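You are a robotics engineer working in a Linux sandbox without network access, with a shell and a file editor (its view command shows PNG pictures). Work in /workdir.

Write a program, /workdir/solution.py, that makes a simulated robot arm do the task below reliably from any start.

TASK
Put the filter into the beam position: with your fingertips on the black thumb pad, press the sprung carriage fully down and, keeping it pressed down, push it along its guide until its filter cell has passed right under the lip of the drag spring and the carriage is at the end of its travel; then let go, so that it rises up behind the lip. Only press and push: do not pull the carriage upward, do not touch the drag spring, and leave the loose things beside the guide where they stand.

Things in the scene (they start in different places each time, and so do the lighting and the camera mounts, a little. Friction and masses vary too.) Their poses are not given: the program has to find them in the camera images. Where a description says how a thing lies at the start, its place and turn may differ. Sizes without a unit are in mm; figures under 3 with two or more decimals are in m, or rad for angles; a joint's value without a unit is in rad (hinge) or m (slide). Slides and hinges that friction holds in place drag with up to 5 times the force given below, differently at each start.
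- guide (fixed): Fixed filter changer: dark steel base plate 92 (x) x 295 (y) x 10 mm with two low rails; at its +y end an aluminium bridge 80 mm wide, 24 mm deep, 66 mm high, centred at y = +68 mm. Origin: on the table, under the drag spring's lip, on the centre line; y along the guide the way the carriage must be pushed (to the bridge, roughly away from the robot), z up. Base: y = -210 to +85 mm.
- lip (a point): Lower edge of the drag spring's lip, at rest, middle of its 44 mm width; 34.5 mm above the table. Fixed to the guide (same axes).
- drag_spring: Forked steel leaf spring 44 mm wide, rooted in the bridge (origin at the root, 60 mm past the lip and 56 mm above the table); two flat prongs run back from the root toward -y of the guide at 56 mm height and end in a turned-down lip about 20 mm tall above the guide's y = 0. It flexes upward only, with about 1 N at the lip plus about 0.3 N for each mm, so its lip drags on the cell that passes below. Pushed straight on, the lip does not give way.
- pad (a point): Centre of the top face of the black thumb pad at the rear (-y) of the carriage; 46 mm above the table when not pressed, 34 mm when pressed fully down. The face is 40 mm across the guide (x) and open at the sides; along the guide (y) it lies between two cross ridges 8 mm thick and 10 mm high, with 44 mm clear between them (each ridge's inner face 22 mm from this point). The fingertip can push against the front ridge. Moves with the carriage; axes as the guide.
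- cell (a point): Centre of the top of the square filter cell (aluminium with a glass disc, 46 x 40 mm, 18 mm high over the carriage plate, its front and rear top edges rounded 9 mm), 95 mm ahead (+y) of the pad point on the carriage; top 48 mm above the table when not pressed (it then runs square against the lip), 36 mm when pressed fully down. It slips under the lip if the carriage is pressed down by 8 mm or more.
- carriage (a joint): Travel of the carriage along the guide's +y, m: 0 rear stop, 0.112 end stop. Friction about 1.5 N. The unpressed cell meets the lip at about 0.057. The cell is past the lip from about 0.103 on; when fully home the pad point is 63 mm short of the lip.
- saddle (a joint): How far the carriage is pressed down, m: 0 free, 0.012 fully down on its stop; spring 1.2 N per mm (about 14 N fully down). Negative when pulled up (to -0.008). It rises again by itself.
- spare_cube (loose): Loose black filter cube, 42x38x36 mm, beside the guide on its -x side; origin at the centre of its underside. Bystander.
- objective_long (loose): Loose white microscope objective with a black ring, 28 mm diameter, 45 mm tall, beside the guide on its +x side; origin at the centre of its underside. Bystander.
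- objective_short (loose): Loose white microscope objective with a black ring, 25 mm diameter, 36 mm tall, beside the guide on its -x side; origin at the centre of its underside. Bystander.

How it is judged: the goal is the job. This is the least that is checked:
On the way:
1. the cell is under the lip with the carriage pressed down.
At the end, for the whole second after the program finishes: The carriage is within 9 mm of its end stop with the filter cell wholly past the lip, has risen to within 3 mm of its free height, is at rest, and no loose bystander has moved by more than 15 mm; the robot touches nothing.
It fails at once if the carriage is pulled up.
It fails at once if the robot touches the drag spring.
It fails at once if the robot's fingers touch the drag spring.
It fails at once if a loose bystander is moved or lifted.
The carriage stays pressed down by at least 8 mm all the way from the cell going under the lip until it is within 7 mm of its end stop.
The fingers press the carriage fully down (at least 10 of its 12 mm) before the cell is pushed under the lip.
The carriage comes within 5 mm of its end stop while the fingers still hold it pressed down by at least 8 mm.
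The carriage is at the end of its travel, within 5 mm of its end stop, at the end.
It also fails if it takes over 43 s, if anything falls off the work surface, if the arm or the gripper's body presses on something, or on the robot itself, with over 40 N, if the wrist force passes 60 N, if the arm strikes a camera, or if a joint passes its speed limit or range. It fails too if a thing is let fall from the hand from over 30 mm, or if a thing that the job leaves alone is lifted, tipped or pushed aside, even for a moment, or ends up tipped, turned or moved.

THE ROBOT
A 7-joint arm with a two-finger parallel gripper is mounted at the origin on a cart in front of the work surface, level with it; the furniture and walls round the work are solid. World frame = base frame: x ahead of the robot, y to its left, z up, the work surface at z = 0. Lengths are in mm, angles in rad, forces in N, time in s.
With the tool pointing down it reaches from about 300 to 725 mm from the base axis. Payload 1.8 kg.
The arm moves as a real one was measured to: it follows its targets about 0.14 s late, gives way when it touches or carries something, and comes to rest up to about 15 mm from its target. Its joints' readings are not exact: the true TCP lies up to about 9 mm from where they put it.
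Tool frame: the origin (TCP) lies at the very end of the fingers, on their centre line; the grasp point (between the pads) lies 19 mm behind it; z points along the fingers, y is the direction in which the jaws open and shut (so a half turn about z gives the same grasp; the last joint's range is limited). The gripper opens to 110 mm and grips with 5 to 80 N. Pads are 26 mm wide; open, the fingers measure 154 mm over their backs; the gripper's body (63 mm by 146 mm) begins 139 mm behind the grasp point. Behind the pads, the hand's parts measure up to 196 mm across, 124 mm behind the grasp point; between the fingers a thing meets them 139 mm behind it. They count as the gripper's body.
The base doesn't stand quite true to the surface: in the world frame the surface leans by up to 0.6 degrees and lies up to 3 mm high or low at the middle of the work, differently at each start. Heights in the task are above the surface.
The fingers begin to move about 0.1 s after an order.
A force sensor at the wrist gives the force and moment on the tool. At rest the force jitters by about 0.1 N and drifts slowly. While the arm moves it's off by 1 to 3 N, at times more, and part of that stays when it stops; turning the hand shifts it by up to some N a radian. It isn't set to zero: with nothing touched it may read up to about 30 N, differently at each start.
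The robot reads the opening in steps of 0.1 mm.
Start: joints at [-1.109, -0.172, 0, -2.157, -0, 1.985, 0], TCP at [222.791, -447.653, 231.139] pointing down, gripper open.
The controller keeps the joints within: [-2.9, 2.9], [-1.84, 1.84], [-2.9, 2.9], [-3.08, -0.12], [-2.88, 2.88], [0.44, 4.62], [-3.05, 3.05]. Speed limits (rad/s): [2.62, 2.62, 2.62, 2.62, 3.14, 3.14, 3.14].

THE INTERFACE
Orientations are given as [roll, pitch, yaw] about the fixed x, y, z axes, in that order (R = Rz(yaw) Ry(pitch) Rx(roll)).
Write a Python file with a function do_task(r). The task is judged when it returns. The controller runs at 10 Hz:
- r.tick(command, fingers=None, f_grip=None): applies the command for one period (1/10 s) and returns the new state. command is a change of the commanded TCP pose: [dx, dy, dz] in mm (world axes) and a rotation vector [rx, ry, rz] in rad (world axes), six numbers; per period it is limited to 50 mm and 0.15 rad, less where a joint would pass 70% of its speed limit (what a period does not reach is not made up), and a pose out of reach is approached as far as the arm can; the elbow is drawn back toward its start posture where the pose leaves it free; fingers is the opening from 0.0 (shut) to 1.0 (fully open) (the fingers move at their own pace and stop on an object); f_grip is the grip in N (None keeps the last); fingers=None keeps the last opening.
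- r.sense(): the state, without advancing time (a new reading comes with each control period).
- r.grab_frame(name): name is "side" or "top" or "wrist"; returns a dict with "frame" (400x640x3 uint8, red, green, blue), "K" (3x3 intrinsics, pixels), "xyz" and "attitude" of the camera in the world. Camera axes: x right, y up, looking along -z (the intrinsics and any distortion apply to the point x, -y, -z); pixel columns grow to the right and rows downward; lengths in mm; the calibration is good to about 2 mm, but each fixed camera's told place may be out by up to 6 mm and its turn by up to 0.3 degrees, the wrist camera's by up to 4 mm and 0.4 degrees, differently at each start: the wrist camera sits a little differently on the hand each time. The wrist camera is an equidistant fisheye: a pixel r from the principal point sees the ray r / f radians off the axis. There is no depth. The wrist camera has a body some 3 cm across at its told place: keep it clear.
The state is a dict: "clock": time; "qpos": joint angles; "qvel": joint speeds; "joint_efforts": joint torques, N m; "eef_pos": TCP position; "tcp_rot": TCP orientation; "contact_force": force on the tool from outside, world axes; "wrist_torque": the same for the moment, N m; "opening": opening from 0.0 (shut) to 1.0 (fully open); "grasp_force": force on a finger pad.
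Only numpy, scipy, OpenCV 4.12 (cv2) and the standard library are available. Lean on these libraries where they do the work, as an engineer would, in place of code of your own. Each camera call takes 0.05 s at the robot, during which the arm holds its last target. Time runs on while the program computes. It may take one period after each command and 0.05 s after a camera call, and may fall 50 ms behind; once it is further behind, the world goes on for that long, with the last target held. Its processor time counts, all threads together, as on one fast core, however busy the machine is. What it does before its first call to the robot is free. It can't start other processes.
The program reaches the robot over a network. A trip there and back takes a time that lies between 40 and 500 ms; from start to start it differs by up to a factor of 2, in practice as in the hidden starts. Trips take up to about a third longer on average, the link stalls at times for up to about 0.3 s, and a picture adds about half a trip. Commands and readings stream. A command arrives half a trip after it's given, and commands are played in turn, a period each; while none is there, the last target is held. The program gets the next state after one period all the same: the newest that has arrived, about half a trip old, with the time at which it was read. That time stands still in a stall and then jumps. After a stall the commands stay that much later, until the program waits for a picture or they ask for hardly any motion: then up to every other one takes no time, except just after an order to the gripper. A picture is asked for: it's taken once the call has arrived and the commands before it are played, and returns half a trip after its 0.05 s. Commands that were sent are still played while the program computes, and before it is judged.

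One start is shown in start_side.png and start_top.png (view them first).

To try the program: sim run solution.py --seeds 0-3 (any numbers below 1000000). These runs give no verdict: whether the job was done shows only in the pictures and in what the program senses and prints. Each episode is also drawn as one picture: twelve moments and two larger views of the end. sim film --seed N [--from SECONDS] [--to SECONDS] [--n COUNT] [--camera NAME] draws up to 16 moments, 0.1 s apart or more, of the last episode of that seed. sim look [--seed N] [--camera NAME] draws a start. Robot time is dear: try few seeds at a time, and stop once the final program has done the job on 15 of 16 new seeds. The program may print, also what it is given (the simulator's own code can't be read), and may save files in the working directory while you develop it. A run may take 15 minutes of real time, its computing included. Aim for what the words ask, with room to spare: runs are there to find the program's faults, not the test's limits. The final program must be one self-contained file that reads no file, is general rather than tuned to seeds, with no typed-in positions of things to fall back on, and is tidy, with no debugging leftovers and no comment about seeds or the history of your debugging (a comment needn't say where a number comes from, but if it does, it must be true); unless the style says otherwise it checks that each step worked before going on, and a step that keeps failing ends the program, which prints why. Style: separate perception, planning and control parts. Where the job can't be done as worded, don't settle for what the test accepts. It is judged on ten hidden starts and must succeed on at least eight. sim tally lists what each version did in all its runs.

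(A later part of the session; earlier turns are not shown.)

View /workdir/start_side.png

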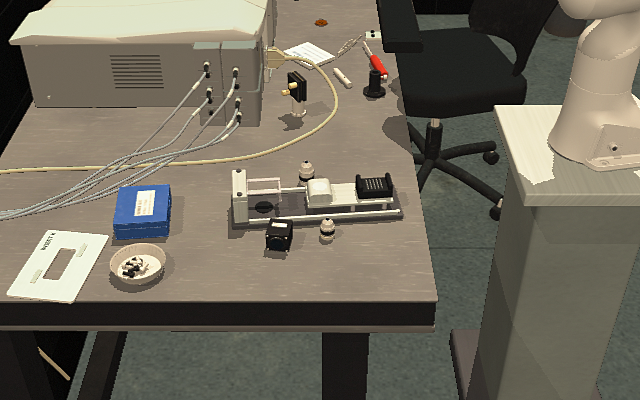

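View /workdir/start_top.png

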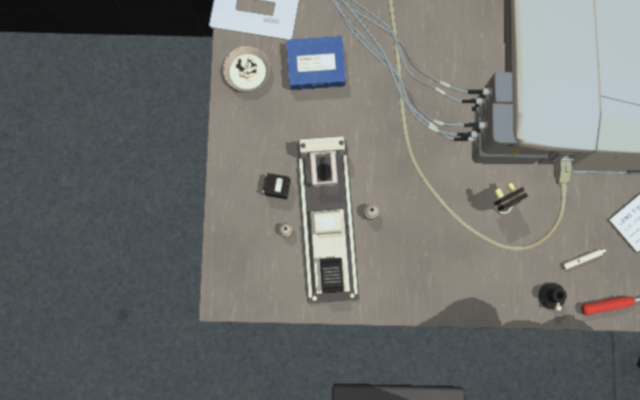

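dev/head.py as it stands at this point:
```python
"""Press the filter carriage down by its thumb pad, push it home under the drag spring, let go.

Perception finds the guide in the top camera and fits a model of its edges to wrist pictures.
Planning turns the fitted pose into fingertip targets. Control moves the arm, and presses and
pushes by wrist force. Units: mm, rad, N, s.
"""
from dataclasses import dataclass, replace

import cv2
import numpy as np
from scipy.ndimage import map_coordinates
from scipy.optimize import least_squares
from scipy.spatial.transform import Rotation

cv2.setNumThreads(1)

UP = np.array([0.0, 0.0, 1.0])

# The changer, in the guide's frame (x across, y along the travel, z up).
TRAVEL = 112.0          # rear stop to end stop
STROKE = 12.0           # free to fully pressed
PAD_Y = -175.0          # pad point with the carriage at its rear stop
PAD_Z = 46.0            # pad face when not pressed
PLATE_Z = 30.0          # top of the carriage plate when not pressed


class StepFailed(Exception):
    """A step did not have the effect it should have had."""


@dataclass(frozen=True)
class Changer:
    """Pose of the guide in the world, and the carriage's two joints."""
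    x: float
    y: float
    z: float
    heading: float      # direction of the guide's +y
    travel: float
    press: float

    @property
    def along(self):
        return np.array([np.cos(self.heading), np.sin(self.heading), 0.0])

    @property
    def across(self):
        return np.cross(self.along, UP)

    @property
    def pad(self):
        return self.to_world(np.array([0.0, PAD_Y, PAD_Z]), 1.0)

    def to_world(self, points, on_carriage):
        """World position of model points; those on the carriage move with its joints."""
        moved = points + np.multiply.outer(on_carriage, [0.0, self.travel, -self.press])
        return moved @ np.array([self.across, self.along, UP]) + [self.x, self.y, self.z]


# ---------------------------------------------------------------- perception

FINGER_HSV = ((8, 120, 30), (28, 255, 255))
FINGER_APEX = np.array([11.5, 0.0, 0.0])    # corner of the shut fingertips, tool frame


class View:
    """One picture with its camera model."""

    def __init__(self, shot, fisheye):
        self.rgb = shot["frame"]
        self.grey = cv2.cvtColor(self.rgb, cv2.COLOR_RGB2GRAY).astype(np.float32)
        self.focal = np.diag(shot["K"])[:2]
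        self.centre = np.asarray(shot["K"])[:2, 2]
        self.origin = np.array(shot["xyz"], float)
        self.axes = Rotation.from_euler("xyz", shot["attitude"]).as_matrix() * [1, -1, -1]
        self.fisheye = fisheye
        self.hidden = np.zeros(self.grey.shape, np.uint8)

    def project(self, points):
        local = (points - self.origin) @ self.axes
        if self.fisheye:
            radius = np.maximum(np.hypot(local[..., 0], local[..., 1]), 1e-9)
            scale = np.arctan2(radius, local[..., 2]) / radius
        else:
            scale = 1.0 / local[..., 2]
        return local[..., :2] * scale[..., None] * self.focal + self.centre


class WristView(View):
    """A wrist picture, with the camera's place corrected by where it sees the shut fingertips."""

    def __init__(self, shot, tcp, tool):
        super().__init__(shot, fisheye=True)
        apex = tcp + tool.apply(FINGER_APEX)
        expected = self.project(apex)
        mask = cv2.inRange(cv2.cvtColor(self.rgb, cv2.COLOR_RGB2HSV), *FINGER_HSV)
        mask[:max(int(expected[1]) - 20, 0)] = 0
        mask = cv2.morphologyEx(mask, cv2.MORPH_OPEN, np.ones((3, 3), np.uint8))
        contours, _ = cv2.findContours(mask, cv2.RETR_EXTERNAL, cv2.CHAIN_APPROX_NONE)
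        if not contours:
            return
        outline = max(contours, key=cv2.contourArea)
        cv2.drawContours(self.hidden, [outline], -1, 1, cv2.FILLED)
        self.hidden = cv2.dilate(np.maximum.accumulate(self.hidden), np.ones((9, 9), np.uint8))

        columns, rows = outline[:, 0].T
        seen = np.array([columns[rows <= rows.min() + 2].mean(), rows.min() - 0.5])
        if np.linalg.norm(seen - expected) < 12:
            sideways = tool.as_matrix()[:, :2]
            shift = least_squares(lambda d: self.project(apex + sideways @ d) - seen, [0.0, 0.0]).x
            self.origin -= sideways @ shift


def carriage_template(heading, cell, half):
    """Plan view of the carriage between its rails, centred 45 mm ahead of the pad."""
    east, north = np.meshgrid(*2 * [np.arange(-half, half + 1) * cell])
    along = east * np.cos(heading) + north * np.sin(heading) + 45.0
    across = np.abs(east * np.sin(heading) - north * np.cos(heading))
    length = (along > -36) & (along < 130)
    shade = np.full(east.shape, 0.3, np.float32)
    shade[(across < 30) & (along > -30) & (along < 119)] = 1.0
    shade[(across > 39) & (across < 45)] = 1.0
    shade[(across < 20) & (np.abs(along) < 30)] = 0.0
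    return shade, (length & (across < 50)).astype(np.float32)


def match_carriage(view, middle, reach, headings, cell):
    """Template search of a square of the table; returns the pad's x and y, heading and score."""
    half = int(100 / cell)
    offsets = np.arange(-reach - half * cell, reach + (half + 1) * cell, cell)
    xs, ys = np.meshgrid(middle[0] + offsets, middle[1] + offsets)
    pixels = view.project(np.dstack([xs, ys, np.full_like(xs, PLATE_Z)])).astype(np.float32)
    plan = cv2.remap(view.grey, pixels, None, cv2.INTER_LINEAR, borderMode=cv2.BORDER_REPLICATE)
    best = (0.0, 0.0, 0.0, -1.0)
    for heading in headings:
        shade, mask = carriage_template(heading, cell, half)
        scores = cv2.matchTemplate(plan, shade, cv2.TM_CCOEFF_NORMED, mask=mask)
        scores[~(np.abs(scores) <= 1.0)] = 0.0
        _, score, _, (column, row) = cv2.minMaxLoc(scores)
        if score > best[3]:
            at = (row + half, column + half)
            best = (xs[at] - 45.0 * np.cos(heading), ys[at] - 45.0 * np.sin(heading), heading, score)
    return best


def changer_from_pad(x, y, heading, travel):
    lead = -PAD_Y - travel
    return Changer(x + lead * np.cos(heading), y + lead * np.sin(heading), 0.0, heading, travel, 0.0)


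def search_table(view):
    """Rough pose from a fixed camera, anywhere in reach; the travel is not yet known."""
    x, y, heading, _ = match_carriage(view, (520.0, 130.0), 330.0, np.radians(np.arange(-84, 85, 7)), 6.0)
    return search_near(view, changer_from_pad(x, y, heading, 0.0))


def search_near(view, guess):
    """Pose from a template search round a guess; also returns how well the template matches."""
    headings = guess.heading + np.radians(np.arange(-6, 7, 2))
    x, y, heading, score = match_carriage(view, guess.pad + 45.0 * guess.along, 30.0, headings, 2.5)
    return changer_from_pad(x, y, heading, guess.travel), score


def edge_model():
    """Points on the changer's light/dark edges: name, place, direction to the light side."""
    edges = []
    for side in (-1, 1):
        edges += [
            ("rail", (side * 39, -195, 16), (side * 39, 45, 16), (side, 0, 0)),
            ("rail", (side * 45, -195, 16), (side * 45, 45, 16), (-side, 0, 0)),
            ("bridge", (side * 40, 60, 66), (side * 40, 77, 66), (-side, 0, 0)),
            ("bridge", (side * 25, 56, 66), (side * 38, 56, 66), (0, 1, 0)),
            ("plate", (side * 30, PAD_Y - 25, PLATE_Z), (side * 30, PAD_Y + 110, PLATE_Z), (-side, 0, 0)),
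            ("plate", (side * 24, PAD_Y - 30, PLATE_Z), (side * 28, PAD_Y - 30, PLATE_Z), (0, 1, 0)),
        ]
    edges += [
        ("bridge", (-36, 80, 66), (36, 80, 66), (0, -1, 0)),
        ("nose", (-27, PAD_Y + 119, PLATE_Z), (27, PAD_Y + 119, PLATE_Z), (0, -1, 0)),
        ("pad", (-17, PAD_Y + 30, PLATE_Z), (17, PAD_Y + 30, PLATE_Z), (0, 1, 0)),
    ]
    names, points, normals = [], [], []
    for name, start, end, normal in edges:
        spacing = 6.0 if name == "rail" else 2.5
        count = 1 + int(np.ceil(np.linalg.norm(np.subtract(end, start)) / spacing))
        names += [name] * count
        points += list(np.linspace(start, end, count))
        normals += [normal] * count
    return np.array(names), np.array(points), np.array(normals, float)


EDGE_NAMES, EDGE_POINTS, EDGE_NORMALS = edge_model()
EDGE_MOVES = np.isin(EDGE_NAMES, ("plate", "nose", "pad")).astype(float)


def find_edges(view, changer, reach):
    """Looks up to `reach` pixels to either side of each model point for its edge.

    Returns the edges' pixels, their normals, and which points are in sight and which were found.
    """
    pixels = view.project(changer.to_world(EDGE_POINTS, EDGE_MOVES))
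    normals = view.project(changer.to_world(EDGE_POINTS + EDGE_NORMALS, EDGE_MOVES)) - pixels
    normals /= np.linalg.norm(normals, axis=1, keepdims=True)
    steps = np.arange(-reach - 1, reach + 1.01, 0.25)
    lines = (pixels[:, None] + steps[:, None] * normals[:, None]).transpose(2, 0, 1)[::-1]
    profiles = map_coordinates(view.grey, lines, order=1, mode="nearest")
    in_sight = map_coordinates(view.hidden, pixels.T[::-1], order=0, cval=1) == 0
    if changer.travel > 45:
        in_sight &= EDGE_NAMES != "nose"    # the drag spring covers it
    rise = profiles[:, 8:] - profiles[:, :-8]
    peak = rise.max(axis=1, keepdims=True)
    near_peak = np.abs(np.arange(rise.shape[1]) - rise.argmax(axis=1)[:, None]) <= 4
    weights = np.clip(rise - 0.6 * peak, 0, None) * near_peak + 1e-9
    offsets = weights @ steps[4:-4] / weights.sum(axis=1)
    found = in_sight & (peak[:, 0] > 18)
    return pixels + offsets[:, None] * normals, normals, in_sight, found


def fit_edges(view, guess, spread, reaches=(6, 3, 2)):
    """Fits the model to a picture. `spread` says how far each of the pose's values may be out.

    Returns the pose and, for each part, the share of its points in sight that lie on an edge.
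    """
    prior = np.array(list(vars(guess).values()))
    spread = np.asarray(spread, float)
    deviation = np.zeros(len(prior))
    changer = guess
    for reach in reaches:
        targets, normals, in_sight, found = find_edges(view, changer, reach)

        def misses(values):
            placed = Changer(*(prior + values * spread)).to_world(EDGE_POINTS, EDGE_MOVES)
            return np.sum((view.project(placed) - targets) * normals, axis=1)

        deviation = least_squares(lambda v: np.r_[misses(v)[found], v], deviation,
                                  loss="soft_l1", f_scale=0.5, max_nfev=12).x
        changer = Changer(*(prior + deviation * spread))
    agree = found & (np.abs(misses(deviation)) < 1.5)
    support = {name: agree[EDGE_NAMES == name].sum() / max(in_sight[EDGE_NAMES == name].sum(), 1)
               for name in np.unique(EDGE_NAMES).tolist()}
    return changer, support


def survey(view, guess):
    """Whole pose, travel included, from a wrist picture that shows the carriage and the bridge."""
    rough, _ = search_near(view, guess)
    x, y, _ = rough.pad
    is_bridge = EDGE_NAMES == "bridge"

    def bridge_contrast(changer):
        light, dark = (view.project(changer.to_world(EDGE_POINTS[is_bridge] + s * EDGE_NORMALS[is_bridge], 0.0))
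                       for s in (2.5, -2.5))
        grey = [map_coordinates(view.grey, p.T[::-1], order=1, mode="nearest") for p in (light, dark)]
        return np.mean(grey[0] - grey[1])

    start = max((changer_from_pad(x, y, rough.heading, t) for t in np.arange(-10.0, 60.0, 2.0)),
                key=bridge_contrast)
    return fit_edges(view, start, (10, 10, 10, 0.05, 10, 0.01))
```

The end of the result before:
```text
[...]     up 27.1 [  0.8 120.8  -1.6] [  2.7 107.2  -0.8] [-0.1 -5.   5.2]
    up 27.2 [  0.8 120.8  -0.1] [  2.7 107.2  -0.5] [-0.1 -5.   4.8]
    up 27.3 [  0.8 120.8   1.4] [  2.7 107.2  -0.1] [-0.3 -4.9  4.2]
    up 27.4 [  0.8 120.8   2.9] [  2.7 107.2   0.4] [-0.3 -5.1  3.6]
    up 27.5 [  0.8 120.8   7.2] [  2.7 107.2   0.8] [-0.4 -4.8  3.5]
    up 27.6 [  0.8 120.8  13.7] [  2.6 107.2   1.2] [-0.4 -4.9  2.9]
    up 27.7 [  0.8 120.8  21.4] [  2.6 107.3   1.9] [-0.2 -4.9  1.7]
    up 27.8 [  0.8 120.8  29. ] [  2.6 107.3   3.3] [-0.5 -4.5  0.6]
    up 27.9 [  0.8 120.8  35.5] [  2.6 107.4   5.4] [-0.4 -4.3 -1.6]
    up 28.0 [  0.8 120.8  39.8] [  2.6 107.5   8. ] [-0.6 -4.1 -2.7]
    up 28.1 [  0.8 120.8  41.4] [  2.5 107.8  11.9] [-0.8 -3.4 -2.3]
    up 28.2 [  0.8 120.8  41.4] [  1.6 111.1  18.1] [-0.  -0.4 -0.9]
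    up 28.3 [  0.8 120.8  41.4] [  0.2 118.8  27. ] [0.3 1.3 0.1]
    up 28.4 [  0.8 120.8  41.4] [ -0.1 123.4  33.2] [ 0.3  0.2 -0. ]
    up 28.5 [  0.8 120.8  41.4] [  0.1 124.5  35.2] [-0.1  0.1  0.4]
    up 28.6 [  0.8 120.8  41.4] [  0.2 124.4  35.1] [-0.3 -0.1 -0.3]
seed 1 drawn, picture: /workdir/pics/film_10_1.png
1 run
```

```bash
cd /workdir/dev; python3 - <<'E'
s=open('head.py').read()
a=s.index('def search_table'); b=s.index('def edge_model')
s=s[:a]+'''def search_table(view):
    """Rough pose from a fixed camera, and the match's score; the travel is not yet known."""
    sight = view.axes[:, 2]
    middle = view.origin - sight * view.origin[2] / sight[2]
    x, y, heading, _ = match_carriage(view, middle, 360.0, np.radians(np.arange(-84, 85, 7)), 6.0)
    return search_near(view, changer_from_pad(x, y, heading, LIP_TRAVEL / 2))


def search_near(view, guess):
    """Pose from a template search round a guess, and the match's score."""
    headings = guess.heading + np.radians(np.arange(-6, 7, 2))
    middle = guess.pad + TEMPLATE_LEAD * guess.along
    x, y, heading, score = match_carriage(view, middle, 30.0, headings, 2.5)
    return changer_from_pad(x, y, heading, guess.travel), score


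'''+s[b:]
s=s.replace('''STROKE =''','''LIP_TRAVEL = 57.0       # where the unpressed cell meets the lip
STROKE =''')
s=s.replace('''tool frame


class View''','''tool frame
TEMPLATE_LEAD = 45.0                        # middle of the carriage, ahead of the pad point


class View''')
s=s.replace("centred 45 mm ahead of the pad.","as a shade and a mask.").replace("np.sin(heading) + 45.0","np.sin(heading) + TEMPLATE_LEAD")
s=s.replace("best = (xs[at] - 45.0 * np.cos(heading), ys[at] - 45.0 * np.sin(heading), heading, score)","best = (xs[at] - TEMPLATE_LEAD * np.cos(heading),\n                    ys[at] - TEMPLATE_LEAD * np.sin(heading), heading, score)")
s=s.replace('''    start = max((changer_from_pad(x, y, rough.heading, t) for t in np.arange(-10.0, 60.0, 2.0)),
                key=bridge_contrast)
    return fit_edges(view, start, (10, 10, 10, 0.05, 10, 0.01))
''','''    travels = guess.travel + np.arange(-40.0, 41.0, 2.0)
    start = max((changer_from_pad(x, y, rough.heading, t) for t in travels), key=bridge_contrast)
    return fit_edges(view, start, (10, 10, 10, 0.05, 10, 0.01))


def track_pad(view, guess):
    """Refines the pose from close above the pad, where the bridge may be out of sight."""
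    return fit_edges(view, guess, (5, 5, 5, 0.02, 0.01, 0.01))


def read_joints(view, guess):
    """Travel and press of a carriage near its end stop, measured against the bridge."""
    return fit_edges(view, guess, (3, 3, 3, 0.02, 10, 5), reaches=(12, 5, 2))


def well_seen(support, parts):
    return all(support[part] > 0.5 for part in parts)
''')
open('head.py','w').write(s)
E
cat > tail.py <<'E'


# ------------------------------------------------------------------ planning

PRESS_FORCE = 24.0      # well above the 14 N that bottoms the carriage
HOLD_FORCE = 2.5        # forward force left on the end stop before letting go
JAM_FORCE = 22.0        # forward force at which a push is given up
HOME_SLACK = 3.5        # shortfall of the travel, as seen, that still counts as home


def tool_turn(changer):
    """Fingers down, jaws across the guide, wrist camera ahead of them over the carriage."""
    return Rotation.from_euler("xyz", [np.pi, 0.0, changer.heading])


def survey_point(changer):
    """From here the wrist camera sees both the pad and the bridge."""
    return changer.pad + 25.0 * changer.along + 180.0 * UP


def landing_point(changer):
    """Between the pad's ridges, with a little more room to the front one."""
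    return changer.pad - 1.5 * changer.along


def hover_point(changer):
    return landing_point(changer) + 28.0 * UP


def lift_off_point(changer, tip):
    """Above the fingertip, level with the top of the risen ridges, and drawn back from the front one.

    A fingertip that rubbed on that ridge as it rose would pull the carriage up.
    """
    ahead = (tip - changer.pad) @ changer.along
    back = 2.5 + np.clip(ahead - 3.0, 0.0, 4.0)
    return tip - back * changer.along + (changer.press + 10.0) * UP


def smooth_shares(seconds):
    """Share of a move that falls to each control period, starting and ending at rest."""
    phase = np.linspace(0.0, np.pi, max(int(np.ceil(seconds * 10)), 2) + 1)
    return np.diff(-np.cos(phase)) / 2


# ------------------------------------------------------------------- control

# How far the arm gives way, mm per N, along (outward from the base, round the base, up).
COMPLIANCE = np.array([[2.9, 0.0, 0.65], [0.0, 2.2, 0.0], [0.65, 0.0, 1.75]])
GAIN = 0.1              # share of an error corrected per period; low because of the link's delay
LEVEL = np.array([1.0, 1.0, 0.0])
FORCE_LIMIT = 40.0
LAST_RETRY = 24.0       # a second try that starts later than this would overrun the time allowed


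class Arm:
    """The arm with its fingers shut: keeps the commanded pose and the force sensor's zero."""

    def __init__(self, robot):
        self.robot = robot
        self.state = robot.sense()
        self.target = self.tip
        self.target_turn = self.turn
        self.force_zero = np.array(self.state["contact_force"], float)

    @property
    def clock(self):
        return self.state["clock"]

    @property
    def tip(self):
        return np.array(self.state["eef_pos"], float)

    @property
    def turn(self):
        return Rotation.from_euler("xyz", self.state["tcp_rot"])

    @property
    def force(self):
        return self.state["contact_force"] - self.force_zero

    def step(self, shift=(0.0, 0.0, 0.0), spin=(0.0, 0.0, 0.0)):
        self.target = self.target + shift
        self.target_turn = Rotation.from_rotvec(spin) * self.target_turn
        self.state = self.robot.tick(np.r_[shift, spin], fingers=0.0, f_grip=60.0)

    def wait(self, seconds):
        for _ in range(round(seconds * 10)):
            self.step()

    def glide(self, point, seconds, turn=None):
        shift = point - self.target
        spin = np.zeros(3) if turn is None else (turn * self.target_turn.inv()).as_rotvec()
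        for share in smooth_shares(seconds):
            self.step(share * shift, share * spin)

    def zero_force(self):
        readings = []
        for _ in range(3):
            self.step()
            readings.append(self.state["contact_force"])
        self.force_zero = np.mean(readings, axis=0)

    def correction(self, force):
        """Shift of the target that would make the force on the tool equal `force`."""
        frame = Rotation.from_euler("z", np.arctan2(self.tip[1], self.tip[0])).as_matrix()
        return frame @ COMPLIANCE @ frame.T @ (self.force - force)

    def step_in_contact(self, shift):
        if np.linalg.norm(self.force) > FORCE_LIMIT:
            raise StepFailed("the force on the fingers is too high")
        self.step(shift)

    def hold(self, point, force):
        """One period of bringing the force on the tool to `force`, staying over `point`."""
        shift = GAIN * (self.correction(force) + LEVEL * (point - self.tip))
        self.step_in_contact(shift / max(np.linalg.norm(shift) / 2.8, 1.0))

    def look(self):
        shot = self.robot.grab_frame("wrist")
        self.state = self.robot.sense()
        return WristView(shot, self.tip, self.turn)


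def find_changer(arm):
    """Rough pose from the fixed cameras."""
    for camera in ("top", "side", "top"):
        changer, score = search_table(View(arm.robot.grab_frame(camera), fisheye=False))
        if score > 0.6:
            return changer
    raise StepFailed("the fixed cameras do not show the filter changer")


def measure_changer(arm, changer):
    """Goes high over the carriage and measures the guide's pose and the travel."""
    for nudge in (0.0, 20.0, -20.0):
        point = survey_point(changer) + nudge * changer.across
        arm.glide(point, 0.8 + np.linalg.norm(point - arm.target) / 350.0, tool_turn(changer))
        arm.wait(0.5)
        found, support = survey(arm.look(), changer)
        if well_seen(support, ("rail", "plate", "pad", "bridge")):
            if arm.state["opening"] > 0.05:
                raise StepFailed("the fingers did not shut")
            return found
    raise StepFailed("the wrist camera does not show the guide clearly")


def align_over_pad(arm, changer):
    """Brings the fingertips just above the pad, as the wrist camera confirms."""
    arm.glide(hover_point(changer), 1.4, tool_turn(changer))
    for _ in range(3):
        arm.wait(0.5)
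        found, support = track_pad(arm.look(), changer)
        if not well_seen(support, ("rail", "plate", "pad")):
            arm.glide(arm.target + 10.0 * UP, 0.4)
            continue
        changer = found
        miss = LEVEL * (hover_point(changer) - arm.tip)
        arm.glide(arm.target + miss, 0.3)
        if np.linalg.norm(miss) < 6.0:
            return changer
    raise StepFailed("could not line the fingertips up with the pad")


def touch_pad(arm, changer):
    """Goes straight down until the pad is felt; returns the height of its free face."""
    point = landing_point(changer)
    arm.zero_force()
    felt = 0
    while felt < 2:
        height = arm.tip[2] - point[2]
        if height < -12.0 or arm.target[2] - point[2] < -40.0:
            raise StepFailed("felt no pad where it was seen")
        speed = 2.0 if height > 18.0 else 1.3
        arm.step_in_contact(GAIN * LEVEL * (point - arm.tip) - speed * UP)
        felt = felt + 1 if arm.force[2] > 2.5 and height < 18.0 else 0
    return arm.tip[2] + arm.force[2] / SPRING_RATE


def press_down(arm, changer):
    """Presses the carriage onto its lower stop without moving it along the guide."""
    face = touch_pad(arm, changer)
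    point = arm.tip
    if np.linalg.norm(LEVEL * (point - changer.pad)) > 8.0:
        raise StepFailed("the fingertips came down off the middle of the pad")
    for _ in range(60):
        arm.hold(point, PRESS_FORCE * UP)
        if arm.force[2] > PRESS_FORCE - 4.0 and face - arm.tip[2] > STROKE - 1.5:
            return
    raise StepFailed("the carriage did not go fully down")


def push_to_stop(arm, changer):
    """Pushes along the guide, pressing all the while, until the carriage stands against something."""
    along, across = changer.along, changer.across
    home = replace(changer, travel=TRAVEL).pad @ along
    track = []      # time, place along the guide, forward force
    for _ in range(130):
        place, push = arm.tip @ along, -arm.force @ along
        track.append((arm.clock, place, push))
        earlier = [sample for sample in track if sample[0] <= arm.clock - 0.45]
        if earlier and home - place < 14.0:
            _, place_before, push_before = earlier[-1]
            if place - place_before < 1.0 and push - push_before > 1.2:
                return
        if push > JAM_FORCE:
            return
        speed = 2.5 if home - place > 20.0 else 1.3
        if arm.force[2] < PRESS_FORCE - 6.0:
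            speed = 0.0
        shift = GAIN * arm.correction(PRESS_FORCE * UP - push * along)
        arm.step_in_contact(speed * along + (shift @ across) * across + shift[2] * UP)
    raise StepFailed("the carriage did not reach a stop")


def inspect(arm, guess):
    """Travel and press of the carriage near its end stop, from the wrist camera."""
    for _ in range(2):
        changer, support = read_joints(arm.look(), guess)
        if well_seen(support, ("rail", "plate", "pad", "bridge")):
            return changer
    raise StepFailed("the wrist camera does not show the carriage at its end stop")


def push_home(arm, changer):
    """Pushes the pressed carriage to its end stop, as the wrist camera confirms."""
    for _ in range(2):
        push_to_stop(arm, changer)
        changer = inspect(arm, replace(changer, travel=TRAVEL, press=STROKE))
        if changer.travel > TRAVEL - HOME_SLACK:
            return changer
    raise StepFailed(f"the carriage stands {TRAVEL - changer.travel:.0f} mm short of its end stop")


def let_go(arm, changer):
    """Takes the forward load off, then lets the carriage rise and lifts the fingers clear."""
    point = arm.tip
    for _ in range(25):
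        push = -arm.force @ changer.along
        if push < HOLD_FORCE + 2.0:
            break
        arm.hold(point, PRESS_FORCE * UP - HOLD_FORCE * changer.along)
    arm.glide(lift_off_point(changer, arm.tip), 2.5)
    arm.glide(arm.target + 45.0 * UP, 1.2)
    arm.wait(0.3)


def seat_filter(arm, changer):
    """One try at the job. However it ends, the fingers are clear of the carriage afterwards."""
    changer = align_over_pad(arm, changer)
    try:
        press_down(arm, changer)
        changer = push_home(arm, changer)
    finally:
        let_go(arm, replace(changer, press=STROKE) if arm.force[2] > 5.0 else changer)
    changer = inspect(arm, replace(changer, press=0.0))
    if changer.travel < TRAVEL - HOME_SLACK or changer.press > STROKE / 3:
        raise StepFailed(f"the carriage was left at travel {changer.travel:.0f} mm, "
                         f"pressed {changer.press:.0f} mm")
    return changer


def do_task(r):
    arm = Arm(r)
    try:
        changer = measure_changer(arm, find_changer(arm))
        try:
            changer = seat_filter(arm, changer)
        except StepFailed as failure:
            if arm.clock > LAST_RETRY:
                raise
            print(f"Trying once more: {failure}.")
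            travel = changer.travel + (arm.tip - changer.pad) @ changer.along
            changer = seat_filter(arm, measure_changer(arm, replace(changer, travel=travel)))
    except StepFailed as failure:
        print(f"Stopped: {failure}.")
        return
    print(f"Filter in the beam position: travel {changer.travel:.1f} of {TRAVEL:.0f} mm.")
E
sed -i 's/^PAD_Y = /SPRING_RATE = 1.2       # of the press, N per mm\nPAD_Y = /' head.py
cat head.py tail.py > ../solution.py
cat > wrap.py <<'E'

import pickle
LOG=[];SH=[];PH=['']; RES=[]
def _w(name):
    f=globals()[name]
    def g(*a,**k):
        old=PH[0]; PH[0]=name
        try:
            out=f(*a,**k); RES.append((name,len(LOG),dict(vars(out)) if isinstance(out,Changer) else out)); return out
        finally: PH[0]=old
    globals()[name]=g
for n in 'find_changer measure_changer align_over_pad touch_pad press_down push_to_stop inspect let_go'.split(): _w(n)
_st=Arm.step
def _step(s,*a):
    _st(s,*a); LOG.append((PH[0],s.clock,s.target.copy(),s.tip,s.force.copy(),s.state['qpos']))
Arm.step=_step
class RW:
    def __init__(s,r): s.r=r; s.tick=r.tick; s.sense=r.sense
    def grab_frame(s,n):
        f=s.r.grab_frame(n); SH.append((n,f,s.r.sense())); return f
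_do=do_task
def do_task(r):
    _do(RW(r))
    pickle.dump((LOG,SH,RES),open('dev/log_%d_%d.pkl'%(RES[0][2]['x'],RES[0][2]['y']),'wb'))
    c=Changer(**[o for n,i,o in RES if n=='align_over_pad'][-1]); B=np.array([c.across,c.along,UP])
    np.set_printoptions(precision=1,suppress=True)
    T=lambda p:np.array([B@(l[3]-c.pad) for l in LOG if l[0]==p]); F=lambda p:np.array([B@l[4] for l in LOG if l[0]==p])
    face=[o for n,i,o in RES if n=='touch_pad'][-1]-c.pad[2]
    print('id %d_%d'%(RES[0][2]['x'],RES[0][2]['y']),'pad',c.pad,'head %.0f travel %.1f face %.1f'%(np.degrees(c.heading),c.travel,face),'land',T('touch_pad')[-1][:2],'pressed',T('press_down')[-1]-[0,0,face],F('press_down')[-1])
    t,f=T('push_to_stop'),F('push_to_stop')
    print('push depth %.1f..%.1f Fz %.1f..%.1f Ffwd med %.1f max %.1f side %.1f..%.1f, advance-expected %.1f'%(face-t[:,2].max(),face-t[:,2].min(),f[:,2].min(),f[:,2].max(),-np.median(f[:,1]),-f[:,1].min(),f[:,0].min(),f[:,0].max(),t[-1,1]-t[0,1]-(112-c.travel)))
    e=t[-1]; t,f=T('let_go'),F('let_go'); k=t[:,2]<face+11
    print('release: along %.1f..%.1f  minFz %.1f max back force %.1f'%((t[k,1]-e[1]).min(),(t[k,1]-e[1]).max(),f[k,2].min(),f[k,1].max()),'seen',[(round(float(o['travel']),1),round(float(o['press']),1),round(float((LOG[i-1][3]-Changer(**o).pad)@c.along),1)) for n,i,o in RES if n=='inspect'])
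E
cd ..; cat solution.py dev/wrap.py > cap.py; sim run cap.py --seeds 0-2
```

```text
seed 0: ran (22.7 s, 0.43 s of it while the program computed)
  peaks (forces smoothed over 0.04 s; joint_speed as a share of its limit): {'wrist_N': 25.87, 'joint_speed': 0.25}
  printed:
    Filter in the beam position: travel 109.9 of 112 mm.
    id 582_181 pad [469.8 281.2  49.4] head -39 travel 38.0 face 4.0 land [0.3 0.1] pressed [  0.4  -0.  -13.6] [ 2.8 -0.8 21.5]
    push depth 13.4..13.9 Fz 18.7..24.3 Ffwd med 4.6 max 7.4 side -2.3..3.1, advance-expected -1.6
    release: along -2.2..0.1  minFz -1.0 max back force 1.2 seen [(110.2, 7.7, -0.8), (109.9, -5.1, 0.4)]
seed 1: ran (24.42 s, 0.58 s of it while the program computed)
  peaks (forces smoothed over 0.04 s; joint_speed as a share of its limit): {'wrist_N': 29.96, 'joint_speed': 0.24}
  printed:
    Filter in the beam position: travel 110.2 of 112 mm.
    id 624_248 pad [484.7 240.6  46.9] head 2 travel 12.3 face 3.9 land [ 0.8 -0.7] pressed [  0.9  -1.  -13.5] [ 0.7 -2.8 20. ]
    push depth 13.5..14.0 Fz 20.2..24.6 Ffwd med 7.0 max 9.3 side -0.7..1.2, advance-expected -2.6
    release: along -0.8..0.1  minFz -0.8 max back force 0.1 seen [(110.4, 8.7, -1.1), (110.2, -3.2, 0.4)]
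seed 2: ran (23.01 s, 0.34 s of it while the program computed)
  peaks (forces smoothed over 0.04 s; joint_speed as a share of its limit): {'wrist_N': 26.1, 'joint_speed': 0.26}
  printed:
    Filter in the beam position: travel 110.5 of 112 mm.
    id 642_209 pad [502.4 260.   45.6] head -19 travel 28.0 face 4.5 land [ 0.6 -0.3] pressed [  0.6  -0.5 -13.7] [ 2.3 -2.  20.8]
    push depth 13.5..13.8 Fz 17.9..24.8 Ffwd med 2.9 max 5.3 side -2.0..2.5, advance-expected -1.5
    release: along -1.0..0.3  minFz -1.0 max back force 0.1 seen [(110.9, 9.0, -0.8), (110.5, -3.5, 1.1)]
seed 0 drawn, picture: /workdir/pics/film_13_0.png
seed 1 drawn, picture: /workdir/pics/film_13_1.png
seed 2 drawn, picture: /workdir/pics/film_13_2.png
3 run
```

View /workdir/pics/film_13_0.png

```bash
cd /workdir/dev; cat > t4.py <<'E'
import sys; sys.path.insert(0,'..')
from solution import *
import solution as S
import pickle,glob
np.set_printoptions(precision=1,suppress=True)
ims=[]
for fn in sorted(glob.glob('log_*.pkl'))[:3]:
    LOG,SH,RES=pickle.load(open(fn,'rb'))
    for (n,f,s),o in zip(SH[-2:],[o for n,i,o in RES if n=='inspect']):
        v=WristView(f,s['eef_pos'],Rotation.from_euler('xyz',s['tcp_rot'])); c=Changer(**o); print(o['z'],o['press'])
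        im=cv2.resize(v.rgb[:260,270:410],None,fx=4,fy=4,interpolation=cv2.INTER_CUBIC)
        for p in v.project(c.to_world(EDGE_POINTS,EDGE_MOVES)): cv2.circle(im,tuple(np.round((p-[270,0]+.5)*4-.5).astype(int)),1,(255,0,0),-1)
        ims.append(im)
cv2.imwrite('../pics/z.png',np.hstack(ims[:4])[...,::-1])
LOG,SH,RES=pickle.load(open('log_582_181.pkl','rb'))
c=Changer(**[o for n,i,o in RES if n=='align_over_pad'][-1]); B=np.array([c.across,c.along,UP])
for l in LOG[::2]:
    if l[0] in('press_down','push_to_stop','let_go'): print(l[0],round(l[1],1),B@(l[2]-c.pad),B@(l[3]-c.pad),B@l[4])
E
python3 t4.py
```

View /workdir/pics/z.png

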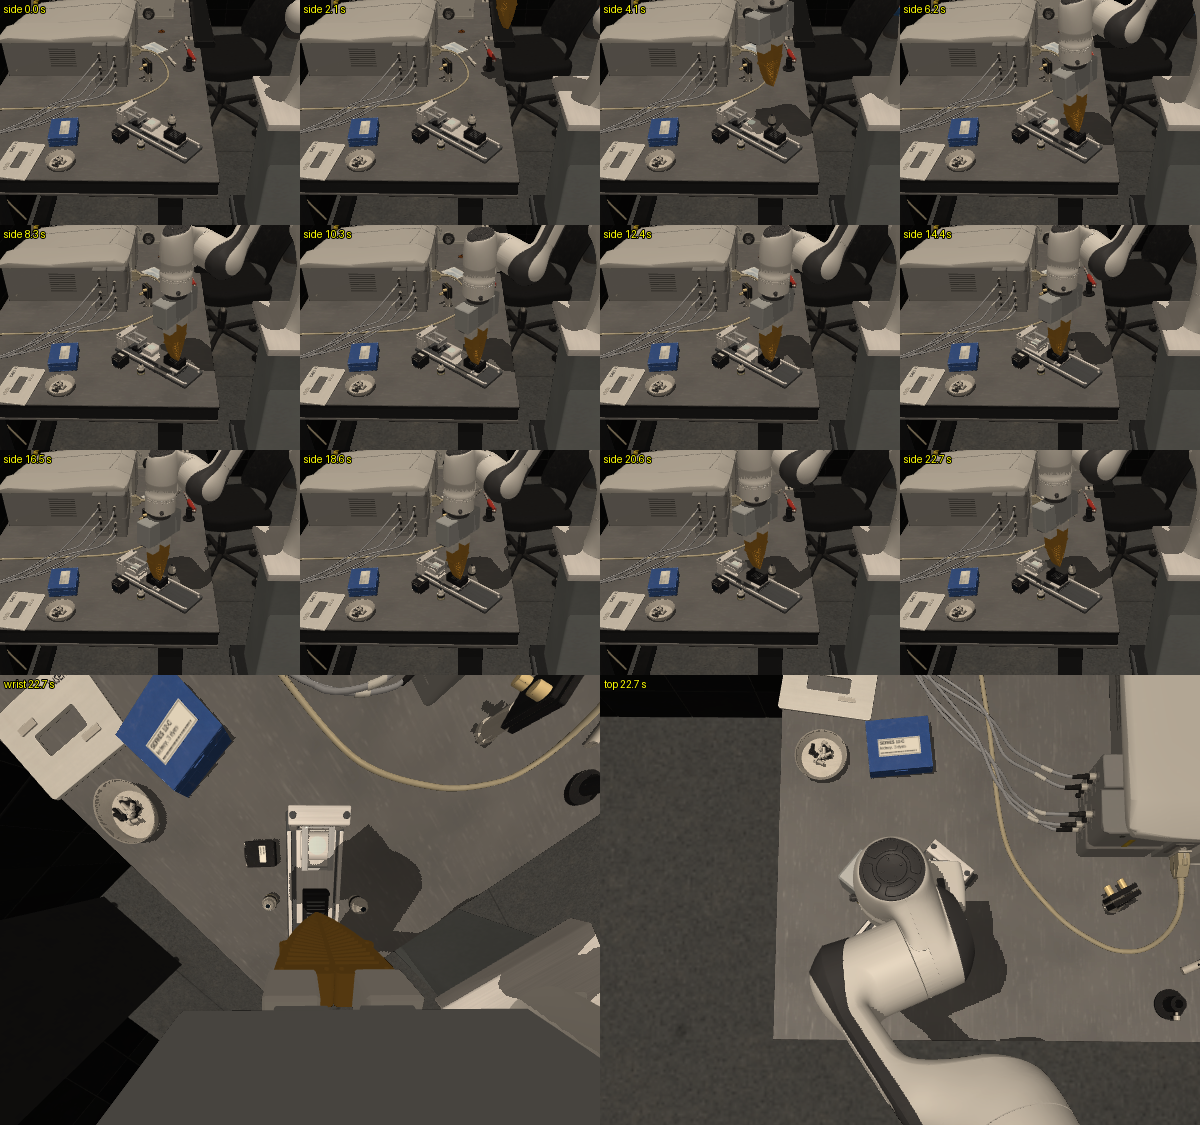

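```text
1.9934604589817126 7.7313277678289065
0.8937182651635469 -5.145809951556265
0.08176288145794885 8.65747292555161
-0.9578490526994697 -3.185652801750925
-0.6057301504595953 8.989325546664855
-1.6633729983279886 -3.4985568072062967
press_down 9.3 [  0.9  -6.3 -12.6] [0.3 0.1 0.5] [ 1.1 -0.   4.4]
press_down 9.4 [  3.   -7.  -17.7] [ 0.4  0.1 -1.2] [ 0.9 -0.   6.3]
press_down 9.7 [  5.2  -7.7 -22.8] [ 0.4  0.1 -3.2] [1.2 0.4 8.5]
press_down 9.9 [  7.5  -8.2 -27.9] [ 0.4  0.  -5.2] [ 1.2 -0.2 10.3]
press_down 10.1 [  9.8  -9.  -32.7] [ 0.4  0.  -6.9] [ 0.9 -0.5 12.1]
press_down 10.3 [ 11.6  -9.7 -36.7] [ 0.5 -0.  -8.8] [ 1.2 -0.7 14.1]
press_down 10.5 [ 13.6 -10.5 -39.6] [ 0.4 -0.  -9.4] [ 2.5 -0.7 19.5]
push_to_stop 10.7 [ 15.5  -8.3 -41.2] [ 0.4 -0.1 -9.7] [ 3.  -0.8 22.6]
push_to_stop 10.9 [ 17.4  -3.3 -41.9] [ 0.5  0.1 -9.7] [ 2.8 -2.3 23.2]
push_to_stop 11.1 [ 19.    1.7 -42.5] [ 0.5  0.2 -9.8] [ 2.  -4.  23.3]
push_to_stop 11.3 [ 20.2   6.7 -43. ] [ 0.6  1.7 -9.7] [ 1.6 -4.7 22.9]
push_to_stop 11.5 [ 21.2  11.7 -43.7] [ 0.7  5.5 -9.6] [ 0.4 -4.  20.9]
push_to_stop 11.7 [ 21.7  16.7 -44.9] [ 0.8  9.6 -9.5] [-0.7 -4.3 20.4]
push_to_stop 11.9 [ 21.8  21.7 -46.3] [ 1.  13.5 -9.4] [-1.  -4.6 18.7]
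push_to_stop 12.1 [ 21.8  26.7 -48. ] [ 1.  17.5 -9.5] [-1.6 -4.1 19.2]
push_to_stop 12.3 [ 21.4  31.7 -49.5] [ 1.1 21.8 -9.6] [-1.7 -4.8 20.2]
push_to_stop 12.4 [ 20.8  36.7 -50.6] [ 1.1 24.6 -9.7] [-1.6 -5.6 21.6]
push_to_stop 12.7 [ 20.   41.7 -51.2] [ 1.1 27.7 -9.7] [-1.8 -4.7 21.7]
push_to_stop 12.8 [ 19.4  46.7 -51.8] [ 1.1 33.8 -9.7] [-0.8 -5.  22.2]
push_to_stop 13.1 [ 19.2  51.7 -52.2] [ 1.  40.3 -9.8] [-0.5 -4.6 22.9]
push_to_stop 13.3 [ 19.1  56.7 -52.4] [ 1.  46.  -9.8] [-0.1 -5.3 22.9]
push_to_stop 13.5 [ 19.2  61.7 -52.7] [ 1.  50.9 -9.8] [ 0.1 -5.3 23.5]
push_to_stop 13.7 [ 19.3  66.7 -53. ] [ 1.  56.7 -9.8] [ 0.3 -4.3 23.5]
push_to_stop 13.9 [ 19.5  69.3 -53.1] [ 1.1 62.3 -9.8] [ 0.3 -4.7 23.8]
push_to_stop 14.1 [ 19.7  71.9 -53.1] [ 1.1 65.9 -9.8] [-0.3 -4.7 23.9]
push_to_stop 14.2 [ 19.6  74.5 -53.2] [ 1.1 68.1 -9.8] [ 0.1 -4.4 23.6]
push_to_stop 14.5 [ 19.7  77.1 -53.4] [ 1.1 70.6 -9.8] [ 0.1 -4.3 23.4]
push_to_stop 14.7 [ 19.8  79.7 -53.5] [ 1.1 72.2 -9.8] [ 0.2 -5.3 23.8]
push_to_stop 14.9 [ 19.8  82.3 -53.5] [ 1.1 72.3 -9.8] [-0.1 -6.5 23.8]
push_to_stop 15.1 [ 19.8  84.9 -53.5] [ 1.1 72.4 -9.8] [-0.3 -7.4 24.2]
let_go 15.5 [ 19.9  82.4 -53.7] [ 1.1 72.5 -9.9] [-0.1 -8.2 24.6]
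let_go 15.7 [ 20.1  79.9 -53.8] [ 1.1 72.5 -9.9] [-0.3 -7.5 24.5]
let_go 15.9 [ 20.3  77.5 -53.9] [ 1.1 72.4 -9.9] [ 0.3 -7.  24.6]
let_go 16.1 [ 20.6  75.5 -54. ] [ 1.1 72.3 -9.9] [ 0.6 -6.4 24.6]
let_go 16.3 [ 21.2  73.7 -54.1] [ 1.  72.3 -9.9] [ 0.8 -6.  24.2]
let_go 16.4 [ 21.8  72.2 -54.3] [ 1.  72.3 -9.9] [ 1.  -5.6 24.3]
let_go 16.7 [ 22.5  70.8 -54.5] [ 1.  72.2 -9.9] [ 1.  -5.1 24.5]
let_go 16.9 [ 23.2  69.7 -54.5] [ 1.  72.2 -9.9] [ 0.7 -4.7 24.6]
let_go 17.1 [ 23.3  69.2 -54.3] [ 1.1 72.1 -9.9] [ 0.6 -4.5 24.9]
let_go 17.3 [ 22.6  69.3 -52.2] [  1.1  72.1 -10. ] [ 0.6 -4.2 25.1]
let_go 17.5 [ 21.3  69.3 -48.2] [  1.1  72.1 -10. ] [ 0.8 -4.  24.8]
let_go 17.7 [ 19.4  69.3 -42.5] [  1.1  72.1 -10. ] [ 1. -4. 25.]
let_go 17.9 [ 17.   69.4 -35.4] [ 1.  72.1 -9.8] [ 0.9 -3.4 22.8]
let_go 18.1 [ 14.3  69.4 -27.5] [ 1.  72.  -9.3] [-0.9 -1.8 16.1]
let_go 18.3 [ 11.5  69.5 -19.1] [ 1.  72.  -8.2] [-0.9 -1.3 12.9]
let_go 18.5 [  8.8  69.5 -10.9] [ 0.9 72.  -5.5] [-0.9 -0.4  9.8]
let_go 18.7 [ 6.2 69.6 -3.4] [ 0.9 72.  -2.8] [-0.9  0.2  6.9]
let_go 18.9 [ 4.1 69.6  3. ] [ 0.8 71.9 -0. ] [-1.   0.8  4.2]
let_go 19.1 [ 2.4 69.6  8. ] [ 0.8 71.9  2.2] [-0.2  1.   1.5]
let_go 19.3 [ 1.4 69.6 11. ] [ 1.4 71.4  3.9] [-0.  -0.   0.2]
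let_go 19.5 [ 1.  69.7 12.1] [ 2.2 70.3  4.8] [ 0.2  0.1 -0.5]
let_go 19.7 [ 1.  69.7 15.1] [ 1.5 70.4  6.3] [-0.3 -0.1 -0.2]
let_go 19.9 [ 1.  69.7 23.3] [ 1.1 70.6  7.2] [ 0.2 -0.1 -0.3]
let_go 20.1 [ 1.  69.7 34.6] [ 0.2 71.   9.8] [-0.2  0.4 -1. ]
let_go 20.3 [ 1.  69.7 45.8] [-1.4 71.7 18.2] [0.3 0.5 0. ]
let_go 20.5 [ 1.  69.7 54.1] [-1.9 71.8 30.6] [ 0.4 -0.2  0.1]
let_go 20.7 [ 1.  69.7 57.1] [-1.9 71.7 41.5] [-0.4  0.5 -0.5]
let_go 20.9 [ 1.  69.7 57.1] [-1.8 71.6 47.9] [0.1 0.3 0.1]
```

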